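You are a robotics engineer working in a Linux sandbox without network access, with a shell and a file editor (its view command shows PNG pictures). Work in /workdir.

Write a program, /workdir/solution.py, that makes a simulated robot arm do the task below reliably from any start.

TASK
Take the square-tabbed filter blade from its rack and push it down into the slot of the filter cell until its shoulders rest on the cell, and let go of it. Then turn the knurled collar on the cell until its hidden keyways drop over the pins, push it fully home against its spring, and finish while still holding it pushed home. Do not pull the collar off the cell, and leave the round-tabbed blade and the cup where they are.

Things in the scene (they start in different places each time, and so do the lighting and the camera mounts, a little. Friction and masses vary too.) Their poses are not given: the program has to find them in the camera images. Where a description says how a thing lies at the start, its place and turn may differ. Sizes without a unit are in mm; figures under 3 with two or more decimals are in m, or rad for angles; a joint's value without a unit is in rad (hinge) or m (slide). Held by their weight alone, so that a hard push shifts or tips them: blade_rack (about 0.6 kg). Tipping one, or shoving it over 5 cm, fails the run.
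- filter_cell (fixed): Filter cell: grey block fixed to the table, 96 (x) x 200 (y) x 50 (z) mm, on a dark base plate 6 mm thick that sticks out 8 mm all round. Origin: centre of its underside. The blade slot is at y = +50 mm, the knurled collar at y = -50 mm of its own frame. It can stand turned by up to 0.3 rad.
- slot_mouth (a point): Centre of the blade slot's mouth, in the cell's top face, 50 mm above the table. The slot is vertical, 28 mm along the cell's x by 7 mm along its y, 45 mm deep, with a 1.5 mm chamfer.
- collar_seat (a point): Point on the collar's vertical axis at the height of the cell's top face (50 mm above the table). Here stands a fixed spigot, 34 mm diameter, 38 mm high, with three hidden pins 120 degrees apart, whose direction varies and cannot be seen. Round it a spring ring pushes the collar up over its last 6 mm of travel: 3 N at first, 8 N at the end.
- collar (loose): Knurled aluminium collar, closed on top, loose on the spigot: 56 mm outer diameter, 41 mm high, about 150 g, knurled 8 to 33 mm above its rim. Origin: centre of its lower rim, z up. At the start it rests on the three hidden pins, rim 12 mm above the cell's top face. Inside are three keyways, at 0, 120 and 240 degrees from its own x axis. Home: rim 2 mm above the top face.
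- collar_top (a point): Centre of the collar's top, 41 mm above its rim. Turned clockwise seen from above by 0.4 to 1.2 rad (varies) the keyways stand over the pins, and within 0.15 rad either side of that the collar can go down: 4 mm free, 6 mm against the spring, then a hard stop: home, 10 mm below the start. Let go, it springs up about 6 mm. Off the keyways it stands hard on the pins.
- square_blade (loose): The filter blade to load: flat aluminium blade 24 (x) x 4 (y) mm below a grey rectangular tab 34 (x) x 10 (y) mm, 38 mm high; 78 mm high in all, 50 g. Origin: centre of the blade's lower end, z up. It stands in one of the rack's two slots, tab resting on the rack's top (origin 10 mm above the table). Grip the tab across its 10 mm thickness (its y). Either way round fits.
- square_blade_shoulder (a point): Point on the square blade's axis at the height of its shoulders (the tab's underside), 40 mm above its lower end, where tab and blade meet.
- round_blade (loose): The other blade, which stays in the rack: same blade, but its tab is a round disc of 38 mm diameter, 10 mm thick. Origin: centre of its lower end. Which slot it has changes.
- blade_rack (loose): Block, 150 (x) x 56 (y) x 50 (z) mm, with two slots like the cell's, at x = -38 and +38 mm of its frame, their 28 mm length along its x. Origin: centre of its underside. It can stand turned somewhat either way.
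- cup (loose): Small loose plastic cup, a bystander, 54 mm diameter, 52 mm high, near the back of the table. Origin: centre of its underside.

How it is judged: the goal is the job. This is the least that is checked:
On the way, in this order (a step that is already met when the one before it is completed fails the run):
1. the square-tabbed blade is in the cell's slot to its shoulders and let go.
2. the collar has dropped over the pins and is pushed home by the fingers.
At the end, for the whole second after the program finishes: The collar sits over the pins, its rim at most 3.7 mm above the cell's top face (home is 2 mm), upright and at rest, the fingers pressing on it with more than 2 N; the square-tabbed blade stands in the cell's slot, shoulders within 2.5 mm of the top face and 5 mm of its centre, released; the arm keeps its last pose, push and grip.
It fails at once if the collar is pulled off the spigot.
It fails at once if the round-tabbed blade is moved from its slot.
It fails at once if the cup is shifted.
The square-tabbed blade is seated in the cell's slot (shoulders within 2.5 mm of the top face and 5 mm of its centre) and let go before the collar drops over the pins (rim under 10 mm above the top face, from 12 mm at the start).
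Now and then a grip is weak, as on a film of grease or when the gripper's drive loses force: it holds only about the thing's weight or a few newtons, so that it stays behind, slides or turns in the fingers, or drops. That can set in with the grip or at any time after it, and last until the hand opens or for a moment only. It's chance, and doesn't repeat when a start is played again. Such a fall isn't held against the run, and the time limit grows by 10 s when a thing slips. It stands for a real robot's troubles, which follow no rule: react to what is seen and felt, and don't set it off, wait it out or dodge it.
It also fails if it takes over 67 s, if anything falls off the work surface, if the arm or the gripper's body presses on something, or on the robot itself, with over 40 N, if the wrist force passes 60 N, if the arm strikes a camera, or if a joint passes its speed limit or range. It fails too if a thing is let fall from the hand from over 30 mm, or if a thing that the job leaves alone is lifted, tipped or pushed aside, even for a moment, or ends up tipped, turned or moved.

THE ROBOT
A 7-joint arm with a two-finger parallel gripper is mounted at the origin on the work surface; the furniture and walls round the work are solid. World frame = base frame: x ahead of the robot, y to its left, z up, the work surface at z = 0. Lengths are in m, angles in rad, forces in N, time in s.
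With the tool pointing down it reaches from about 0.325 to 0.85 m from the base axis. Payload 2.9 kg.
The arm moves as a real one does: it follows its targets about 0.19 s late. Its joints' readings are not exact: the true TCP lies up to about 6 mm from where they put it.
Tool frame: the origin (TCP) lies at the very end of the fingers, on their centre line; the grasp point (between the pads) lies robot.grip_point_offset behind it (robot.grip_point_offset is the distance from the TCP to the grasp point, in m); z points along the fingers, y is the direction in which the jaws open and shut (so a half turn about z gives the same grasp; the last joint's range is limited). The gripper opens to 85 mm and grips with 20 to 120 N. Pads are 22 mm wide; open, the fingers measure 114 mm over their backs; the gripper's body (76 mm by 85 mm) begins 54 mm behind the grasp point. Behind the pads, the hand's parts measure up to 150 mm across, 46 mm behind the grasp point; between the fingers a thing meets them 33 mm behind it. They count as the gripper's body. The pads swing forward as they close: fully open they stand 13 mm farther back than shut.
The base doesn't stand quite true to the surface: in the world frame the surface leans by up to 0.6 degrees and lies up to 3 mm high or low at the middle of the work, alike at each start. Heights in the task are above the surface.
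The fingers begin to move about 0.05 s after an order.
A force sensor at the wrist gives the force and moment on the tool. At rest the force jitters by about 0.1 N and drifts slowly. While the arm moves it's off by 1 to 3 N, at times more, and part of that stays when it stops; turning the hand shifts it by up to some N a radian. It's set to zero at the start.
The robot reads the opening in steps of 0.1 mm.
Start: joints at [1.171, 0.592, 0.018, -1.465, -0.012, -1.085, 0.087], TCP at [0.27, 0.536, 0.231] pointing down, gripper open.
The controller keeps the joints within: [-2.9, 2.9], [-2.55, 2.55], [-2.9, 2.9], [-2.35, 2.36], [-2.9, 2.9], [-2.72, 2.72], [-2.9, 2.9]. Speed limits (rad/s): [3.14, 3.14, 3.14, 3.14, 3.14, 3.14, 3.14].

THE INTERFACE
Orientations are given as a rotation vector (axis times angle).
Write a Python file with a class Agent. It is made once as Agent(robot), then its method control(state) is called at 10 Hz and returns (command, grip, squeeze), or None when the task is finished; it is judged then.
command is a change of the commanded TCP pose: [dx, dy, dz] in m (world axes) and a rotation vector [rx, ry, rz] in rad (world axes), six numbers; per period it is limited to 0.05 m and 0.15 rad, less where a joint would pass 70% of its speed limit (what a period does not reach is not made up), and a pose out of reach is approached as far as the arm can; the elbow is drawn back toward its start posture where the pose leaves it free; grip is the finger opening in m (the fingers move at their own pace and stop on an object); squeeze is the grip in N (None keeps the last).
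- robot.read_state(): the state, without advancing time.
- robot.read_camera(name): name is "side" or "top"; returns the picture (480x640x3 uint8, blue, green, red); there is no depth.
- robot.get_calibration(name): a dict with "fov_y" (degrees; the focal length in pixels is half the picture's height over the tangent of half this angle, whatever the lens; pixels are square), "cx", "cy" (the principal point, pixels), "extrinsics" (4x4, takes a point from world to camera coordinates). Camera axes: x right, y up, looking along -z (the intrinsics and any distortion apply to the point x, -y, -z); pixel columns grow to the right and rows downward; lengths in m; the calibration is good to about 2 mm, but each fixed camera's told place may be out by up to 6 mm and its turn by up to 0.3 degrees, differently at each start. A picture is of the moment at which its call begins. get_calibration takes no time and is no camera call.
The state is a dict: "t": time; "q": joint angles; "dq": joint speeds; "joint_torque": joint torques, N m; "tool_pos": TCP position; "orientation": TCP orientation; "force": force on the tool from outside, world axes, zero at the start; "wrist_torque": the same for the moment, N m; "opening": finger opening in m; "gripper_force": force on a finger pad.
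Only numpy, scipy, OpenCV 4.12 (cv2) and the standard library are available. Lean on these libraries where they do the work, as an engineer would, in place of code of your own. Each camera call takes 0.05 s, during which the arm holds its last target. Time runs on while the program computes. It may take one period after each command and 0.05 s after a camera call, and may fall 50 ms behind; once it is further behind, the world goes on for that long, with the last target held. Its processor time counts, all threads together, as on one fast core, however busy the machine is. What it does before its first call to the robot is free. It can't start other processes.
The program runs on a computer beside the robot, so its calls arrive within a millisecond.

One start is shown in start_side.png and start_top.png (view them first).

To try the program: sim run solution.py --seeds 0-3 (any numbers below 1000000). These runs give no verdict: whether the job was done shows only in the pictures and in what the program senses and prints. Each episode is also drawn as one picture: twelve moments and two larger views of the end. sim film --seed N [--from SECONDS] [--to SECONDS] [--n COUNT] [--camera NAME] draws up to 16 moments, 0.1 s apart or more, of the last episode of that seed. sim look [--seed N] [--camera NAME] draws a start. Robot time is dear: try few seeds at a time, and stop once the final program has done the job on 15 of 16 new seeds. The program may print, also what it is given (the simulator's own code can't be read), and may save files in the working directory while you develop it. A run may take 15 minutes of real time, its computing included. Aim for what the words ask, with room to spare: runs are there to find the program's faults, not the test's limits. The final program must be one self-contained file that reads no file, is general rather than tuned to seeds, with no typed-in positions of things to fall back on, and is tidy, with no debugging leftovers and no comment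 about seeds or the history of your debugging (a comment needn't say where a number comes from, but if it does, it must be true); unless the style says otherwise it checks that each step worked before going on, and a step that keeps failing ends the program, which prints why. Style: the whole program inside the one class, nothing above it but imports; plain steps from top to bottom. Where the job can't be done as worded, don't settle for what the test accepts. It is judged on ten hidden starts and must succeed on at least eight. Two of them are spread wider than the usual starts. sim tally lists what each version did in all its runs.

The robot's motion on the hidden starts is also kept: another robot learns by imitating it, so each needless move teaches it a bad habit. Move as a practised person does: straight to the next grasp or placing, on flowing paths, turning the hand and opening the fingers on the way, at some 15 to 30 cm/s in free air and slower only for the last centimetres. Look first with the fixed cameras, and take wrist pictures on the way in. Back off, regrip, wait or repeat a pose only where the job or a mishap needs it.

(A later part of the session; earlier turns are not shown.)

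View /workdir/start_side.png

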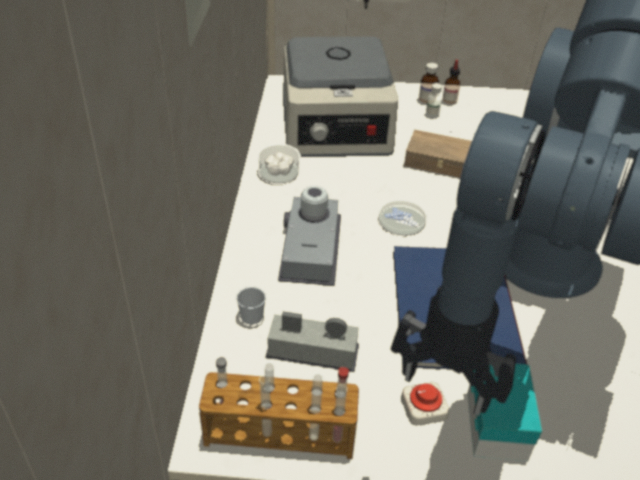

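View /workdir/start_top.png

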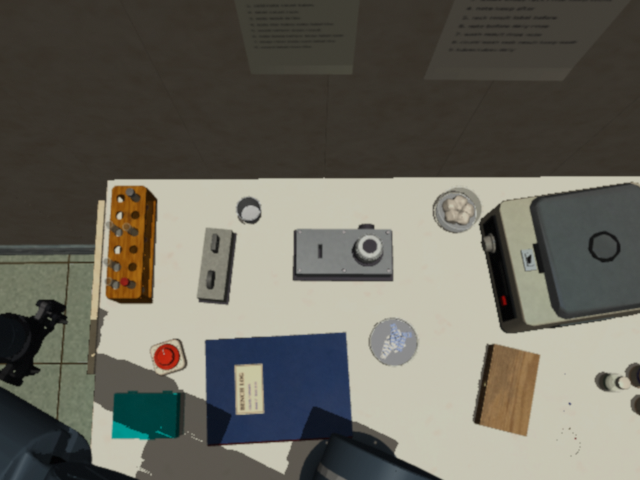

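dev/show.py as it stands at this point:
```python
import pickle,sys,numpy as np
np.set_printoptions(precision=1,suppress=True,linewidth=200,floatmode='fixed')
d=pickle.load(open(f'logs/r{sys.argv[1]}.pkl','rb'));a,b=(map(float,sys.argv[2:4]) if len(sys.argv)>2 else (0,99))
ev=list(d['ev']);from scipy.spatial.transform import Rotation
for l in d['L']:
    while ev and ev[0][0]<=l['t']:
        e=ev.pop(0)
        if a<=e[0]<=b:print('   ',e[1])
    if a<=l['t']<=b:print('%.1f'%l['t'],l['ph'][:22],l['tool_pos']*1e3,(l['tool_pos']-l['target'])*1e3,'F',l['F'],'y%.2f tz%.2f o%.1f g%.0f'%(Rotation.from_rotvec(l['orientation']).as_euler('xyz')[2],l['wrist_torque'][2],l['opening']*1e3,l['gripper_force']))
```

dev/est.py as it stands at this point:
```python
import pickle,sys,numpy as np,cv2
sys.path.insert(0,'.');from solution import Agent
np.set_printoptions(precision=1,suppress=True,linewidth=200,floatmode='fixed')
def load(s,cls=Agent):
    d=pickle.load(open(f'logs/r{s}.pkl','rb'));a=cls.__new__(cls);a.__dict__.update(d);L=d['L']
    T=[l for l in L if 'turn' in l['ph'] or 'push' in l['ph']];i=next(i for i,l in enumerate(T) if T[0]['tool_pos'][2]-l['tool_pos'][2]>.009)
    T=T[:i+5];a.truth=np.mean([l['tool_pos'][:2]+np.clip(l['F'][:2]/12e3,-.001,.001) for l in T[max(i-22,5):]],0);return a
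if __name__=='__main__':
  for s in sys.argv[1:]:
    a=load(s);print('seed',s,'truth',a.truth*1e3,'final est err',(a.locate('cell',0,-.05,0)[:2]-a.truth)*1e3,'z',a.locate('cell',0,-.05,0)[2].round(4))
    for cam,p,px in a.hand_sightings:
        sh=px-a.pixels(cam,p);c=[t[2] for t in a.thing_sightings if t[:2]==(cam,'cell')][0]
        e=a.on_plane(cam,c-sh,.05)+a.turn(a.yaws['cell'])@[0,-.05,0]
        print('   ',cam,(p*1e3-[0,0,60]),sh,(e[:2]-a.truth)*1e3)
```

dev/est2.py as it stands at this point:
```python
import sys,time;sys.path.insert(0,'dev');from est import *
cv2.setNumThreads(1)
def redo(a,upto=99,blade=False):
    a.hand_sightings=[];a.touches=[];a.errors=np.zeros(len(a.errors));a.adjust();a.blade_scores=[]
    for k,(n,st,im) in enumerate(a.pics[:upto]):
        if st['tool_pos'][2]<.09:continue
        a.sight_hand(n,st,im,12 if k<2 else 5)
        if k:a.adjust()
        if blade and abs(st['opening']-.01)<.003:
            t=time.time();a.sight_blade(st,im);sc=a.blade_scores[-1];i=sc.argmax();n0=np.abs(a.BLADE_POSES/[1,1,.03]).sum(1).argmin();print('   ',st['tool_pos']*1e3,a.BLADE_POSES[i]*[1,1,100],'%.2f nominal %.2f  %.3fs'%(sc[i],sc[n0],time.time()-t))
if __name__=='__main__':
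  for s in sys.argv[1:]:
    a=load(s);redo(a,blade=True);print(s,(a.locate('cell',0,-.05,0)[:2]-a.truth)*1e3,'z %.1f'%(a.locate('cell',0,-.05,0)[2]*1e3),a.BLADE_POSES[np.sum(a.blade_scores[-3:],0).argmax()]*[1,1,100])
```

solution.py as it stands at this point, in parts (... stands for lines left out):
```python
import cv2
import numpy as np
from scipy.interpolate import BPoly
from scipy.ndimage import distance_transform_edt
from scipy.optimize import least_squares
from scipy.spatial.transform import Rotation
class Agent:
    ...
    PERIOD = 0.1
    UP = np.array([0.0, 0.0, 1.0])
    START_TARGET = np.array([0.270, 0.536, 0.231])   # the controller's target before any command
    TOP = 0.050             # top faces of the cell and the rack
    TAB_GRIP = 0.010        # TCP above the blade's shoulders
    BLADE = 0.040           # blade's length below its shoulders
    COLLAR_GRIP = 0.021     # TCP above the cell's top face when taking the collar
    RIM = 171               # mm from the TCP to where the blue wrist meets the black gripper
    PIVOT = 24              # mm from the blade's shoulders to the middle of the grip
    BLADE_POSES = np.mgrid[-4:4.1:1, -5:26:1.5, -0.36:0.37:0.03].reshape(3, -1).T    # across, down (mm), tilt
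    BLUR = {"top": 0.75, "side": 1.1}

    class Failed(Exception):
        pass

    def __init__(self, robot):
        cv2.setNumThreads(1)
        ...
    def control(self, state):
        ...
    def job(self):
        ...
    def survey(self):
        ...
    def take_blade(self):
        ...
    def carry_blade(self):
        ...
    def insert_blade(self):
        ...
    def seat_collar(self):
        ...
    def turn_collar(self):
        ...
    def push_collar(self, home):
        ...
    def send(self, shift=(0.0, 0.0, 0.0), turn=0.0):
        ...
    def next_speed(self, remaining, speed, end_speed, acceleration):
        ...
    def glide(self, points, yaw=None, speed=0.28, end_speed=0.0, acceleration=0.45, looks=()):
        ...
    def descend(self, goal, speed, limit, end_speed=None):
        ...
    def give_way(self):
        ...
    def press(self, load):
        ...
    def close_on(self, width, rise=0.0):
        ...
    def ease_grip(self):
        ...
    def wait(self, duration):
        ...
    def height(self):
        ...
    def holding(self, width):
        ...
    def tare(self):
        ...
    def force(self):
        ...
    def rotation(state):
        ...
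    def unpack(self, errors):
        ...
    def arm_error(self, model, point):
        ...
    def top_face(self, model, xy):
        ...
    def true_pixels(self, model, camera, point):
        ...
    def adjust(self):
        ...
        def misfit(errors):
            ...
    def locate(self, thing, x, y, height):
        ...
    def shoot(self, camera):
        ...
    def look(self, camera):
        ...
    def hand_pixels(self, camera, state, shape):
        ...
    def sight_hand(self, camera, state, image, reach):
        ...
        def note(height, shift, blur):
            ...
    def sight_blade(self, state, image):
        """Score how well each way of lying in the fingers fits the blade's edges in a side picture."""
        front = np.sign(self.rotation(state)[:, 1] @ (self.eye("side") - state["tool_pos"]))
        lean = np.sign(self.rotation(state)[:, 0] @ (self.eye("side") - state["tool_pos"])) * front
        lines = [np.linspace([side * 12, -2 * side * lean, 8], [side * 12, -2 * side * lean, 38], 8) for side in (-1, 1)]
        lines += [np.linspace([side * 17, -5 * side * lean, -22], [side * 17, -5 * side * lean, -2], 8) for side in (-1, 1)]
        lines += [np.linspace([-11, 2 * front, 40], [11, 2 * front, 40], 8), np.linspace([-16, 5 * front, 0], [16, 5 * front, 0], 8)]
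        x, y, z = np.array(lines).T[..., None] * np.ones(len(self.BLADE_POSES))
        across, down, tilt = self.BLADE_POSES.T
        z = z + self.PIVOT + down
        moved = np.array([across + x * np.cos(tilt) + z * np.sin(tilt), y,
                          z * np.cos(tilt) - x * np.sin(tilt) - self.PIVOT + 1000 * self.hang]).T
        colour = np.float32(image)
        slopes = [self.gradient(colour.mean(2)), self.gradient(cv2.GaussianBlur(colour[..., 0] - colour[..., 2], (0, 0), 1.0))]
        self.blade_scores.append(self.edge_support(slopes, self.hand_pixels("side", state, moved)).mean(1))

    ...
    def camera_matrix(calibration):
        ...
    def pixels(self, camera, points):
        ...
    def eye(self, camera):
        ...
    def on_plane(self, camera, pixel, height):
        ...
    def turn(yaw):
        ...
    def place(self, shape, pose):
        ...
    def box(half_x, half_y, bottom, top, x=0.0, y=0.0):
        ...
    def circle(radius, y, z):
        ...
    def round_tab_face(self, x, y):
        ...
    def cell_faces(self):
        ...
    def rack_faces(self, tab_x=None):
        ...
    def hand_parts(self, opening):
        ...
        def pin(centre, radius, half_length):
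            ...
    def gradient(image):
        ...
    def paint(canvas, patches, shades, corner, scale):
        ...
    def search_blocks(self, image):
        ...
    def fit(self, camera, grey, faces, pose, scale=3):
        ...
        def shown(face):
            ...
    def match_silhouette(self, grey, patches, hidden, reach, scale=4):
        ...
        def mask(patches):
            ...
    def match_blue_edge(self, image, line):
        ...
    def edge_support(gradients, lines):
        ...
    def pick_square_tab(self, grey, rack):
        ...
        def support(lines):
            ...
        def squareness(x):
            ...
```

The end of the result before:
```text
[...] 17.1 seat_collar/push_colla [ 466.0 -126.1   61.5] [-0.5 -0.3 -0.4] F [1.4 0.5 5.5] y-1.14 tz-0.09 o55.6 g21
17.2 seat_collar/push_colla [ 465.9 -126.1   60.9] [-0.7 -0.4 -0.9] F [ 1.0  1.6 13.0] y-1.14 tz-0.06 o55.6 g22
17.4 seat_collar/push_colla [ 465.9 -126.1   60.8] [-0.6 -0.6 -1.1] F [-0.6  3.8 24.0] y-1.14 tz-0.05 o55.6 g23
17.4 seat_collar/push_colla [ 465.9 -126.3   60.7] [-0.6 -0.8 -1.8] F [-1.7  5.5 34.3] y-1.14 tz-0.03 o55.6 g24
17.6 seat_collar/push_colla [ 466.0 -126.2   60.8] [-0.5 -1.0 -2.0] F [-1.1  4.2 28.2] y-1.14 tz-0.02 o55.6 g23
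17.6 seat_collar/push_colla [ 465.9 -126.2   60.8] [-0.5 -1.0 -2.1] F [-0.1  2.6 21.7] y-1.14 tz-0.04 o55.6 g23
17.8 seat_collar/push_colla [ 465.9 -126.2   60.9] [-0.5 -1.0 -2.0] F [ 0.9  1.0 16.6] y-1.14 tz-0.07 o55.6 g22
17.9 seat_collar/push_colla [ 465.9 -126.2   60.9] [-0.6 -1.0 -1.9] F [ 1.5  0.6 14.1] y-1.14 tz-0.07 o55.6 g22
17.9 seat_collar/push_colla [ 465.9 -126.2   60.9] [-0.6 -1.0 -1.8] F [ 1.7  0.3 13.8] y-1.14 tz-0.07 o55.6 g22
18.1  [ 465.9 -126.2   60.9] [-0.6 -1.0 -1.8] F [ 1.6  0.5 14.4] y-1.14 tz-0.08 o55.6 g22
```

```bash
cd /workdir && python dev/show.py 1 8.3 14.5 | cut -c1-130; echo; python dev/show.py 3 4 9.6 | cut -c1-130
```

```text
8.4 insert_blade/descend [430.8 -16.7 111.1] [-0.7  0.1  5.0] F [-0.1 -0.2 -0.1] y0.26 tz-0.02 o9.6 g27
8.5 insert_blade/descend [430.6 -16.9 109.1] [-0.9 -0.1  4.9] F [-0.1 -0.0 -0.0] y0.27 tz-0.02 o9.6 g27
8.6 insert_blade/descend [430.5 -17.1 107.3] [-1.0 -0.2  4.9] F [-0.2 -0.1 -0.0] y0.27 tz-0.03 o9.7 g19
8.7 insert_blade/descend [430.5 -17.1 105.6] [-0.9 -0.2  4.9] F [-0.3 -0.0 -0.1] y0.27 tz-0.01 o9.7 g19
8.8 insert_blade/descend [430.6 -17.1 103.8] [-0.9 -0.2  5.0] F [0.1 0.0 0.0] y0.27 tz-0.03 o9.7 g19
8.9 insert_blade/descend [430.7 -17.1 102.0] [-0.8 -0.2  5.0] F [-0.2 -0.2  0.1] y0.27 tz-0.02 o9.7 g19
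9.0 insert_blade/descend [430.7 -17.1 100.2] [-0.7 -0.2  5.0] F [-0.3  0.1 -0.1] y0.27 tz-0.01 o9.7 g19
9.1 insert_blade [430.9 -17.3  99.4] [-0.5 -0.4 -5.0] F [-3.4  2.8 27.9] y0.27 tz-0.01 o9.7 g23
9.2 insert_blade/wait [431.4 -17.7  98.9] [-0.1 -0.8 -5.4] F [-4.6  4.4 45.6] y0.26 tz-0.01 o9.7 g25
9.3 insert_blade/wait [431.1 -17.7  99.0] [-0.3 -0.8 -5.4] F [-2.4  4.7 35.0] y0.27 tz-0.02 o9.7 g25
9.4 insert_blade/wait [431.0 -17.6  99.1] [-0.4 -0.8 -5.2] F [-1.6  4.4 26.3] y0.27 tz-0.00 o9.7 g25
9.5 insert_blade/wait [430.9 -17.6  99.3] [-0.5 -0.7 -5.0] F [ 0.3  3.3 16.1] y0.27 tz-0.03 o9.6 g24
9.6 insert_blade/glide [430.8 -17.9  99.4] [-0.4 -2.0 -6.4] F [1.1 0.7 8.1] y0.27 tz-0.01 o9.6 g24
9.7 insert_blade/glide [430.2 -18.0  99.5] [-0.7 -3.2 -7.8] F [ 0.5 -0.2  4.5] y0.26 tz-0.02 o9.6 g24
9.8 insert_blade/glide [428.4 -17.5  99.8] [-2.4 -3.0 -8.1] F [-0.2 -0.1  0.1] y0.26 tz-0.02 o9.6 g24
9.9 insert_blade/descend [428.4 -16.3 102.2] [-2.4 -1.8 -3.9] F [-0.1 -0.1  0.1] y0.27 tz-0.02 o9.6 g24
10.0 insert_blade/descend [430.1 -15.3 105.4] [-0.7 -0.9  1.1] F [-0.2 -0.0  0.1] y0.27 tz-0.03 o9.6 g24
10.1 insert_blade/descend [430.9 -14.8 106.6] [ 0.1 -0.4  4.2] F [0.1 0.0 0.2] y0.27 tz-0.01 o9.7 g19
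10.2 insert_blade/descend [430.6 -14.5 106.5] [-0.2 -0.1  5.8] F [-0.2 -0.2 -0.1] y0.26 tz-0.02 o9.7 g19
10.3 insert_blade/descend [430.4 -14.3 106.5] [-0.4  0.1  7.6] F [-0.0  0.0 -0.2] y0.27 tz-0.03 o9.7 g19
10.4 insert_blade/descend [430.2 -14.2 106.1] [-0.6  0.3  9.1] F [ 0.1 -0.1  0.6] y0.27 tz-0.01 o9.7 g19
10.5 insert_blade/descend [431.1 -14.3 103.3] [0.3 0.2 8.1] F [0.3 0.0 0.2] y0.27 tz-0.02 o9.7 g19
10.6 insert_blade/descend [431.3 -14.3 100.1] [0.5 0.1 6.6] F [-0.2 -0.2 -0.5] y0.27 tz-0.02 o9.7 g19
10.7 insert_blade [432.2 -14.9  99.4] [ 1.4 -0.5 -5.0] F [-5.1  4.8 48.3] y0.27 tz-0.01 o9.7 g26
10.8 insert_blade/wait [432.6 -14.9  98.6] [ 1.8 -0.5 -5.8] F [-5.2  6.2 58.5] y0.27 tz-0.02 o9.7 g28
10.9 insert_blade/wait [432.6 -14.9  98.7] [ 1.9 -0.4 -5.7] F [-4.1  5.7 36.7] y0.27 tz-0.00 o9.7 g25
11.0 insert_blade/wait [432.8 -15.3  98.9] [ 2.1 -0.9 -5.4] F [1.0 0.8 5.7] y0.27 tz-0.02 o9.6 g24
11.1 insert_blade/wait [431.1 -15.3  99.2] [ 0.3 -0.9 -5.1] F [-0.3  0.0 -0.1] y0.27 tz-0.02 o9.6 g24
11.2 insert_blade/glide [430.1 -15.4 100.5] [-1.1  0.5 -4.9] F [-0.1 -0.3 -0.5] y0.27 tz-0.01 o9.6 g24
11.3 insert_blade/glide [430.6 -14.9 102.3] [-1.0  2.4 -4.1] F [0.1 0.2 0.0] y0.27 tz-0.03 o9.6 g24
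11.4 insert_blade/glide [431.1 -15.2 104.0] [-0.9  3.5 -3.4] F [ 0.1 -0.0  0.1] y0.27 tz-0.02 o9.6 g24
11.5 insert_blade/glide [431.6 -15.4 105.5] [-0.6  3.9 -2.3] F [ 0.0 -0.0 -0.0] y0.27 tz-0.02 o9.6 g24
11.6 insert_blade/descend [432.0 -15.6 106.8] [-0.1  3.7  0.7] F [ 0.0 -0.1 -0.1] y0.27 tz-0.03 o9.6 g24
11.7 insert_blade/descend [432.4 -16.1 107.6] [0.3 3.2 3.4] F [-0.0  0.0  0.1] y0.27 tz-0.02 o9.6 g24
11.8 insert_blade/descend [432.4 -17.6 107.7] [0.3 1.7 5.2] F [ 0.1 -0.2 -0.1] y0.27 tz-0.01 o9.7 g19
11.9 insert_blade/descend [432.3 -18.0 107.6] [0.2 1.2 7.0] F [-0.1 -0.0  0.0] y0.27 tz-0.01 o9.7 g19
12.0 insert_blade/descend [432.2 -18.5 107.6] [0.1 0.8 8.8] F [-0.0 -0.1  0.1] y0.27 tz-0.01 o9.7 g19
12.1 insert_blade/descend [432.5 -18.8 106.2] [0.4 0.5 9.1] F [-0.3  0.1  0.2] y0.27 tz-0.02 o9.7 g19
12.2 insert_blade/descend [433.8 -19.3 103.1] [1.7 0.0 7.9] F [ 0.2  0.1 -0.0] y0.26 tz-0.02 o9.7 g19
12.3 insert_blade/descend [433.9 -19.6 100.2] [ 1.8 -0.3  6.7] F [-0.2  0.4 -0.0] y0.26 tz-0.02 o9.7 g19
12.4 insert_blade/descend [434.2 -19.9  98.1] [ 2.1 -0.6  6.4] F [-1.4 -0.2  0.5] y0.26 tz-0.04 o9.7 g20
12.5 insert_blade/descend [434.1 -20.1  96.1] [ 2.1 -0.8  6.3] F [-2.7 -0.7  0.8] y0.26 tz-0.02 o9.7 g20
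12.6 insert_blade/descend [433.9 -20.2  94.1] [ 1.9 -1.0  7.5] F [-0.2 -0.0  0.1] y0.26 tz-0.02 o9.7 g20
12.7 insert_blade/descend [433.5 -20.5  92.1] [ 1.4 -1.2 10.4] F [-0.3  0.0  0.4] y0.26 tz-0.02 o9.7 g19
12.8 insert_blade/descend [432.9 -20.9  89.7] [ 0.9 -1.6 13.0] F [-0.4  0.1  0.6] y0.26 tz-0.02 o9.7 g19
12.9 insert_blade/descend [432.4 -21.1  86.0] [ 0.4 -1.8 14.2] F [-0.5  0.5  0.2] y0.26 tz-0.01 o9.7 g20
13.0 insert_blade/descend [432.4 -20.5  81.0] [ 0.4 -1.3 13.1] F [0.1 0.2 0.4] y0.26 tz-0.02 o9.7 g20
13.1 insert_blade/descend [432.2 -20.1  75.7] [ 0.1 -0.8 10.5] F [-0.3  0.0 -0.0] y0.26 tz-0.02 o9.7 g20
13.2 insert_blade/descend [431.9 -19.9  71.0] [-0.1 -0.6  7.4] F [-0.4  0.0 -0.0] y0.26 tz-0.03 o9.7 g20
13.3 insert_blade/descend [431.9 -19.8  67.5] [-0.2 -0.5  4.9] F [ 0.1  0.3 -0.1] y0.26 tz-0.01 o9.7 g19
13.4 insert_blade/descend [431.9 -19.7  65.2] [-0.1 -0.4  3.6] F [ 0.1 -0.0  0.0] y0.26 tz-0.02 o9.7 g19
13.5 insert_blade/descend [432.1 -19.6  63.9] [ 0.0 -0.3  3.3] F [ 0.1 -0.0  0.1] y0.27 tz-0.02 o9.7 g20
13.6 insert_blade/descend [432.3 -19.5  62.9] [ 0.2 -0.2  3.3] F [-0.0  0.0  0.2] y0.27 tz-0.02 o9.7 g20
13.7 insert_blade/descend [432.3 -19.5  61.9] [ 0.2 -0.2  3.3] F [0.1 0.0 0.1] y0.27 tz-0.01 o9.7 g20
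13.8 insert_blade/descend [432.2 -19.5  60.8] [ 0.2 -0.2  3.2] F [-0.1  0.0  0.2] y0.27 tz-0.02 o9.7 g20
13.9 insert_blade/descend [432.2 -19.5  59.7] [ 0.1 -0.2  3.1] F [ 0.1  0.2 -0.3] y0.27 tz-0.02 o9.7 g20
14.0 insert_blade [432.2 -19.6  59.0] [ 0.2 -0.3 -2.0] F [-2.0  0.7 11.3] y0.27 tz-0.00 o9.7 g21
14.1 seat_collar/glide [432.2 -19.4  58.0] [  0.2  -0.1 -11.9] F [0.5 0.1 0.0] y0.27 tz-0.01 o15.6 g0
14.2 seat_collar/glide [432.5 -19.5  58.3] [  0.5  -0.2 -25.0] F [ 0.5 -0.1  1.6] y0.26 tz-0.01 o30.5 g0
14.3 seat_collar/glide [430.7 -19.0  58.6] [ -1.4   0.3 -42.4] F [ 0.3 -0.5 -0.5] y0.27 tz-0.02 o35.0 g0
14.4 seat_collar/glide [424.7 -19.4  67.6] [ -9.9   9.0 -52.9] F [-1.4 -0.2 -0.3] y0.26 tz-0.01 o35.0 g0
14.5 seat_collar/glide [426.3 -19.8  84.2] [-14.8  31.6 -48.3] F [-0.1  1.2  0.2] y0.26 tz-0.01 o40.9 g0

4.0 take_blade/close_on [434.2 237.2  60.5] [-0.1  0.2 -2.8] F [0.0 0.0 0.0] y0.35 tz-0.01 o18.0 g0
4.1 take_blade/close_on [434.1 236.9  59.5] [-0.2  0.0 -3.9] F [-0.1  0.0 -0.2] y0.35 tz-0.01 o12.1 g0
4.2 take_blade/glide [434.4 236.7  59.6] [ 0.1 -0.3 -5.2] F [ 0.0  0.1 -0.4] y0.36 tz0.00 o9.6 g27
4.3 take_blade/glide [434.6 236.4  59.6] [ 0.3 -0.5 -8.3] F [-0.1 -0.1 -0.4] y0.36 tz-0.01 o9.6 g27
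4.4 take_blade/glide [434.8 236.4  59.7] [  0.5  -0.5 -12.7] F [-0.5 -0.1 -1.0] y0.36 tz-0.01 o9.6 g27
4.5 take_blade/glide [434.3 236.3  62.7] [  0.1  -0.7 -15.6] F [-0.4  0.2 -0.9] y0.36 tz-0.01 o9.7 g15
4.6 take_blade/glide [433.9 236.2  67.6] [ -0.4  -0.7 -17.7] F [-0.1  0.0 -0.7] y0.36 tz-0.01 o9.7 g15
4.7 take_blade/glide [433.3 236.1  73.3] [ -1.0  -0.8 -19.0] F [-0.2  0.4 -0.7] y0.36 tz-0.02 o9.7 g15
4.8 take_blade/glide [432.1 235.6  79.4] [ -2.2  -1.3 -20.0] F [-0.2  0.4 -0.8] y0.35 tz0.01 o9.7 g15
4.9 take_blade/glide [430.6 234.9  85.6] [ -3.7  -2.0 -22.7] F [-0.5  0.0 -1.2] y0.35 tz-0.01 o9.7 g15
5.0 take_blade/glide [431.6 235.8  92.8] [ -2.6  -1.2 -27.0] F [ 0.0  0.4 -1.0] y0.35 tz-0.02 o9.7 g15
5.1 take_blade/glide [433.6 235.1 101.4] [ -0.7  -1.8 -26.9] F [ 0.6 -0.6 -0.7] y0.35 tz-0.01 o9.7 g15
5.2 carry_blade/glide [433.8 235.3 111.4] [ -1.9   8.8 -32.4] F [-0.4 -0.5 -0.7] y0.35 tz-0.01 o9.7 g15
5.3 carry_blade/glide [434.3 236.1 121.9] [ -4.6  31.2 -31.8] F [ 0.2  0.1 -0.4] y0.35 tz-0.01 o9.7 g15
5.4 carry_blade/glide [434.1 232.6 133.3] [ -8.6  54.7 -26.8] F [-0.0  0.4 -0.5] y0.34 tz-0.02 o9.7 g15
5.5 carry_blade/glide [436.0 222.2 146.1] [-10.5  71.7 -17.5] F [-1.5  1.8 -0.8] y0.32 tz-0.01 o9.7 g15
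5.6 carry_blade/glide [444.8 200.1 157.8] [-5.7 77.4 -6.7] F [-0.0  0.6 -0.1] y0.28 tz-0.02 o9.7 g15
5.7 carry_blade/glide [451.5 173.9 165.2] [-2.3 74.8  2.0] F [-0.5  1.0  1.1] y0.24 tz-0.01 o9.7 g15
5.8 carry_blade/glide [454.8 146.3 168.0] [-1.7 66.6  8.1] F [ 0.1 -0.3 -0.5] y0.19 tz-0.01 o9.7 g15
    sight side at [458. 120. 169.]: [ 0.15 -1.15] 0.53
5.9 carry_blade/glide [457.7 119.8 168.6] [-0.9 55.0 13.8] F [-1.2  0.2 -0.3] y0.15 tz-0.01 o9.7 g15
6.1 carry_blade/glide [459.3  88.5 167.4] [-0.7 33.1 19.8] F [-0.3 -1.8 -0.2] y0.10 tz-0.01 o9.7 g15
6.2 carry_blade/glide [460.5  76.9 165.7] [ 0.1 24.5 26.2] F [-0.6 -0.1  0.1] y0.08 tz-0.02 o9.7 g15
    sight side at [462.  64. 160.]: [ 0.55 -0.65] 0.46
6.3 insert_blade/glide [462.4  63.9 159.5] [ 1.9 11.5 27.0] F [-0.3  0.5 -0.2] y0.06 tz-0.01 o9.7 g15
6.4 insert_blade/glide [460.4  50.9 145.5] [-0.2 -1.6 19.3] F [-0.2 -0.9 -1.2] y0.04 tz-0.03 o9.7 g15
6.5 insert_blade/glide [460.5  51.4 138.3] [-0.2 -1.1 17.2] F [-0.6 -0.1 -0.5] y0.05 tz-0.01 o9.7 g15
    sight side at [461.  52. 132.]: [ 0.05 -0.15] 0.53
6.6 insert_blade/glide [460.9  52.0 131.8] [ 0.1 -0.5 14.4] F [ 0.0  0.4 -0.2] y0.05 tz-0.02 o9.7 g15
6.8 insert_blade/glide [460.4  52.1 123.6] [-0.4 -0.3  9.5] F [-0.1  0.4 -0.8] y0.05 tz-0.02 o9.7 g15
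    sight side at [461.  52. 120.]: [ 0.05 -0.55] 0.52
6.9 insert_blade/glide [460.8  52.2 120.4] [-0.1 -0.3  8.1] F [0.0 0.0 0.0] y0.05 tz-0.01 o9.7 g15
7.1 insert_blade/glide [460.8  52.2 114.7] [-0.1 -0.3  4.2] F [-0.0 -0.0  0.1] y0.05 tz-0.01 o9.7 g15
7.2 insert_blade/glide [461.2  52.4 113.9] [ 0.3 -0.2  5.2] F [ 0.1 -0.3  0.0] y0.05 tz-0.02 o9.7 g15
7.3 insert_blade/glide [461.1  52.7 112.3] [0.2 0.1 5.5] F [-0.2 -0.1  0.1] y0.05 tz-0.01 o9.7 g15
7.4 insert_blade/glide [460.9  52.9 110.3] [-0.0  0.2  4.7] F [-0.1  0.1 -0.0] y0.05 tz-0.01 o9.7 g15
7.5 insert_blade/descend [460.8  53.0 108.4] [-0.2  0.4  4.5] F [ 0.2 -0.0 -0.2] y0.05 tz-0.02 o9.7 g15
7.6 insert_blade/descend [460.6  53.2 106.7] [-0.3  0.5  4.6] F [-0.1 -0.1  0.1] y0.05 tz-0.01 o9.5 g29
7.7 insert_blade/descend [460.7  53.4 105.2] [-0.2  0.7  4.9] F [-0.2 -0.3  0.1] y0.05 tz-0.01 o9.7 g13
7.8 insert_blade/descend [460.8  53.1 103.6] [-0.1  0.4  5.1] F [-0.0 -0.3  0.4] y0.05 tz-0.01 o9.7 g13
7.9 insert_blade/descend [460.9  52.8 101.9] [-0.0  0.2  5.2] F [-0.2 -0.1  0.2] y0.05 tz-0.02 o9.7 g13
8.0 insert_blade/descend [460.9  52.7 100.1] [-0.0  0.0  5.2] F [-0.2 -0.1  0.4] y0.05 tz-0.01 o9.7 g13
8.1 insert_blade [461.0  52.5  99.0] [ 0.1 -0.1 -5.0] F [-3.4  1.2 17.8] y0.05 tz0.01 o9.8 g16
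8.2 insert_blade/wait [461.3  52.4  98.0] [ 0.4 -0.2 -5.9] F [ 0.9 -0.3  0.5] y0.05 tz-0.01 o9.8 g13
8.3 insert_blade/wait [460.4  52.2  97.3] [-0.5 -0.5 -6.7] F [-2.5 -0.3 -0.0] y0.05 tz-0.02 o9.6 g26
8.4 insert_blade/wait [460.4  51.6  97.4] [-0.5 -1.0 -6.6] F [-2.1  0.0 -1.3] y0.05 tz-0.02 o9.6 g26
8.5 insert_blade/wait [460.2  51.5  99.7] [-0.7 -1.1 -4.3] F [ 0.1 -0.0  0.3] y0.05 tz-0.01 o9.6 g26
8.6 insert_blade/glide [460.5  51.5 101.9] [-0.4 -2.6 -3.1] F [-0.2  0.1  0.0] y0.05 tz-0.01 o9.6 g26
8.7 insert_blade/glide [460.6  52.2 103.2] [-0.1 -3.0 -2.5] F [-0.3 -0.0 -0.1] y0.05 tz0.00 o9.6 g26
8.8 insert_blade/descend [460.4  52.9 104.0] [-0.3 -2.2  0.1] F [ 0.0  0.1 -0.2] y0.05 tz-0.01 o9.6 g26
8.9 insert_blade/descend [460.2  52.9 104.8] [-0.6 -2.2  2.7] F [-0.2 -0.1  0.1] y0.05 tz-0.01 o9.6 g26
9.0 insert_blade/descend [460.4  53.4 104.9] [-0.4 -1.7  4.6] F [ 0.2 -0.2 -0.0] y0.05 tz-0.02 o9.7 g19
9.1 insert_blade/descend [460.4  54.3 104.7] [-0.4 -0.8  6.2] F [ 0.3 -0.1 -0.1] y0.05 tz-0.02 o9.7 g19
9.2 insert_blade/descend [460.4  55.1 104.5] [-0.4  0.0  7.7] F [-0.3  0.0 -0.1] y0.05 tz-0.02 o9.7 g19
9.3 insert_blade/descend [461.6  56.1 104.3] [0.8 1.0 9.3] F [-0.7 -0.5  0.1] y0.05 tz-0.00 o9.7 g19
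9.4 insert_blade/descend [464.0  57.0 102.7] [3.2 1.8 9.5] F [0.2 0.1 0.5] y0.05 tz-0.01 o9.7 g19
9.5 insert_blade [463.5  56.9 100.0] [ 2.7  1.7 -5.0] F [-1.5  2.8 28.4] y0.05 tz-0.00 o9.7 g23
```

```bash
cd /workdir && cp solution.py dev/v7_solution.py && python - <<'E'
s=open('solution.py').read()
def rep(a,b):
    global s
    assert s.count(a)==1,(s.count(a),a)
    s=s.replace(a,b)
rep('''    BLADE_POSES = np.mgrid[-4:4.1:1, -5:26:1.5, -0.36:0.37:0.03].reshape(3, -1).T    # across, down (mm), tilt
''','''    SLIPS = np.mgrid[-6:26:1.0, -0.24:0.25:0.015].reshape(2, -1).T      # of the blade in the grip: down (mm), tilt
''')
rep('''np.ones(len(self.BLADE_POSES))
        across, down, tilt = self.BLADE_POSES.T''','''np.ones(len(self.SLIPS))
        down, tilt = self.SLIPS.T''')
rep("[across + x * np.cos(tilt)","[x * np.cos(tilt)")
open('solution.py','w').write(s)
E
cat > dev/est2.py <<'E'
import sys,time;sys.path.insert(0,'dev');from est import *
cv2.setNumThreads(1)
def redo(a,upto=99,blade=False):
    a.hand_sightings=[];a.touches=[];a.errors=np.zeros(len(a.errors));a.adjust();a.blade_scores=[]
    for k,(n,st,im) in enumerate(a.pics[:upto]):
        if st['tool_pos'][2]<.09:continue
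        a.sight_hand(n,st,im,12 if k<2 else 5)
        if k:a.adjust()
        if blade and abs(st['opening']-.01)<.003:
            t=time.time();a.sight_blade(st,im);sc=a.blade_scores[-1];i=sc.argmax();n0=np.abs(a.SLIPS/[1,.03]).sum(1).argmin();print('   ',st['tool_pos']*1e3,a.SLIPS[i]*[1,64],'%.2f nominal %.2f  %.3fs'%(sc[i],sc[n0],time.time()-t))
if __name__=='__main__':
  for s in sys.argv[1:]:
    a=load(s);redo(a,blade=True);print(s,(a.locate('cell',0,-.05,0)[:2]-a.truth)*1e3,'z %.1f'%(a.locate('cell',0,-.05,0)[2]*1e3),a.SLIPS[np.sum(a.blade_scores[-3:],0).argmax()]*[1,64])
E
python dev/est2.py 0 1 3 4 5
```

```text
    [480.0 190.5 161.6] [1.0 0.0] 0.64 nominal 0.64  0.031s
    [478.3 122.6 149.5] [ 0.0 -1.0] 0.73 nominal 0.71  0.036s
    [474.9 103.4 107.2] [0.0 0.0] 0.53 nominal 0.53  0.029s
0 [-0.5  0.0] z 48.2 [ 0.0 -1.0]
    [487.1  62.7 170.1] [-1.0  1.0] 0.49 nominal 0.46  0.047s
    [442.5  -4.8 158.0] [0.0 0.0] 0.49 nominal 0.49  0.044s
    [433.2 -16.0 133.3] [0.0 0.0] 0.69 nominal 0.69  0.044s
    [431.3 -17.8 120.6] [-1.0 -1.0] 0.53 nominal 0.52  0.045s
1 [-0.8  2.7] z 49.4 [ 0.0 -1.0]
    [457.7 119.8 168.6] [0.0 1.9] 0.57 nominal 0.54  0.027s
    [462.4  63.9 159.5] [2.0 1.9] 0.39 nominal 0.32  0.027s
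    [460.9  52.0 131.8] [3.0 1.9] 0.35 nominal 0.25  0.027s
    [460.8  52.2 120.4] [-1.0  1.0] 0.39 nominal 0.37  0.026s
3 [0.1 1.1] z 47.6 [2.0 1.9]
    [521.9  87.7 168.5] [-2.0  1.0] 0.77 nominal 0.66  0.030s
    [496.8 -15.1 155.5] [0.0 4.8] 0.55 nominal 0.50  0.029s
    [491.6 -27.3 132.1] [-2.0  1.9] 0.47 nominal 0.34  0.030s
    [490.4 -28.4 120.5] [-3.0 -2.9] 0.27 nominal 0.16  0.029s
4 [-0.5 -0.6] z 49.7 [-2.0 -1.0]
    [427.8 220.0 166.6] [-2.0  0.0] 0.76 nominal 0.70  0.026s
    [439.7 159.0 159.2] [1.0 2.9] 0.62 nominal 0.53  0.025s
    [440.1 146.0 130.3] [0.0 1.0] 0.64 nominal 0.62  0.024s
    [439.9 146.2 119.6] [-1.0 -1.0] 0.56 nominal 0.52  0.026s
5 [0.2 1.0] z 48.2 [-1.0  1.0]
```

```bash
cd /workdir && cat dev/v8.py; python dev/v8.py 3 4 5
```

View /workdir/pics/t.png

```text
import pickle,cv2,numpy as np,sys
rows=[]
for s in sys.argv[1:]:
    d=pickle.load(open(f'logs/r{s}.pkl','rb'));r=[]
    for n,st,im in d['pics'][2:]:
        if n!='side':continue
        h=d['cameras'][n]@np.r_[st['tool_pos'],1];uv=h[:2]/h[2]
        z=cv2.resize(cv2.getRectSubPix(im,(70,90),tuple(uv)),None,fx=4,fy=4,interpolation=cv2.INTER_CUBIC);r.append(z)
    rows.append(np.hstack((r+[r[0]*0]*7)[:7]))
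cv2.imwrite('pics/t.png',np.vstack(rows))
```

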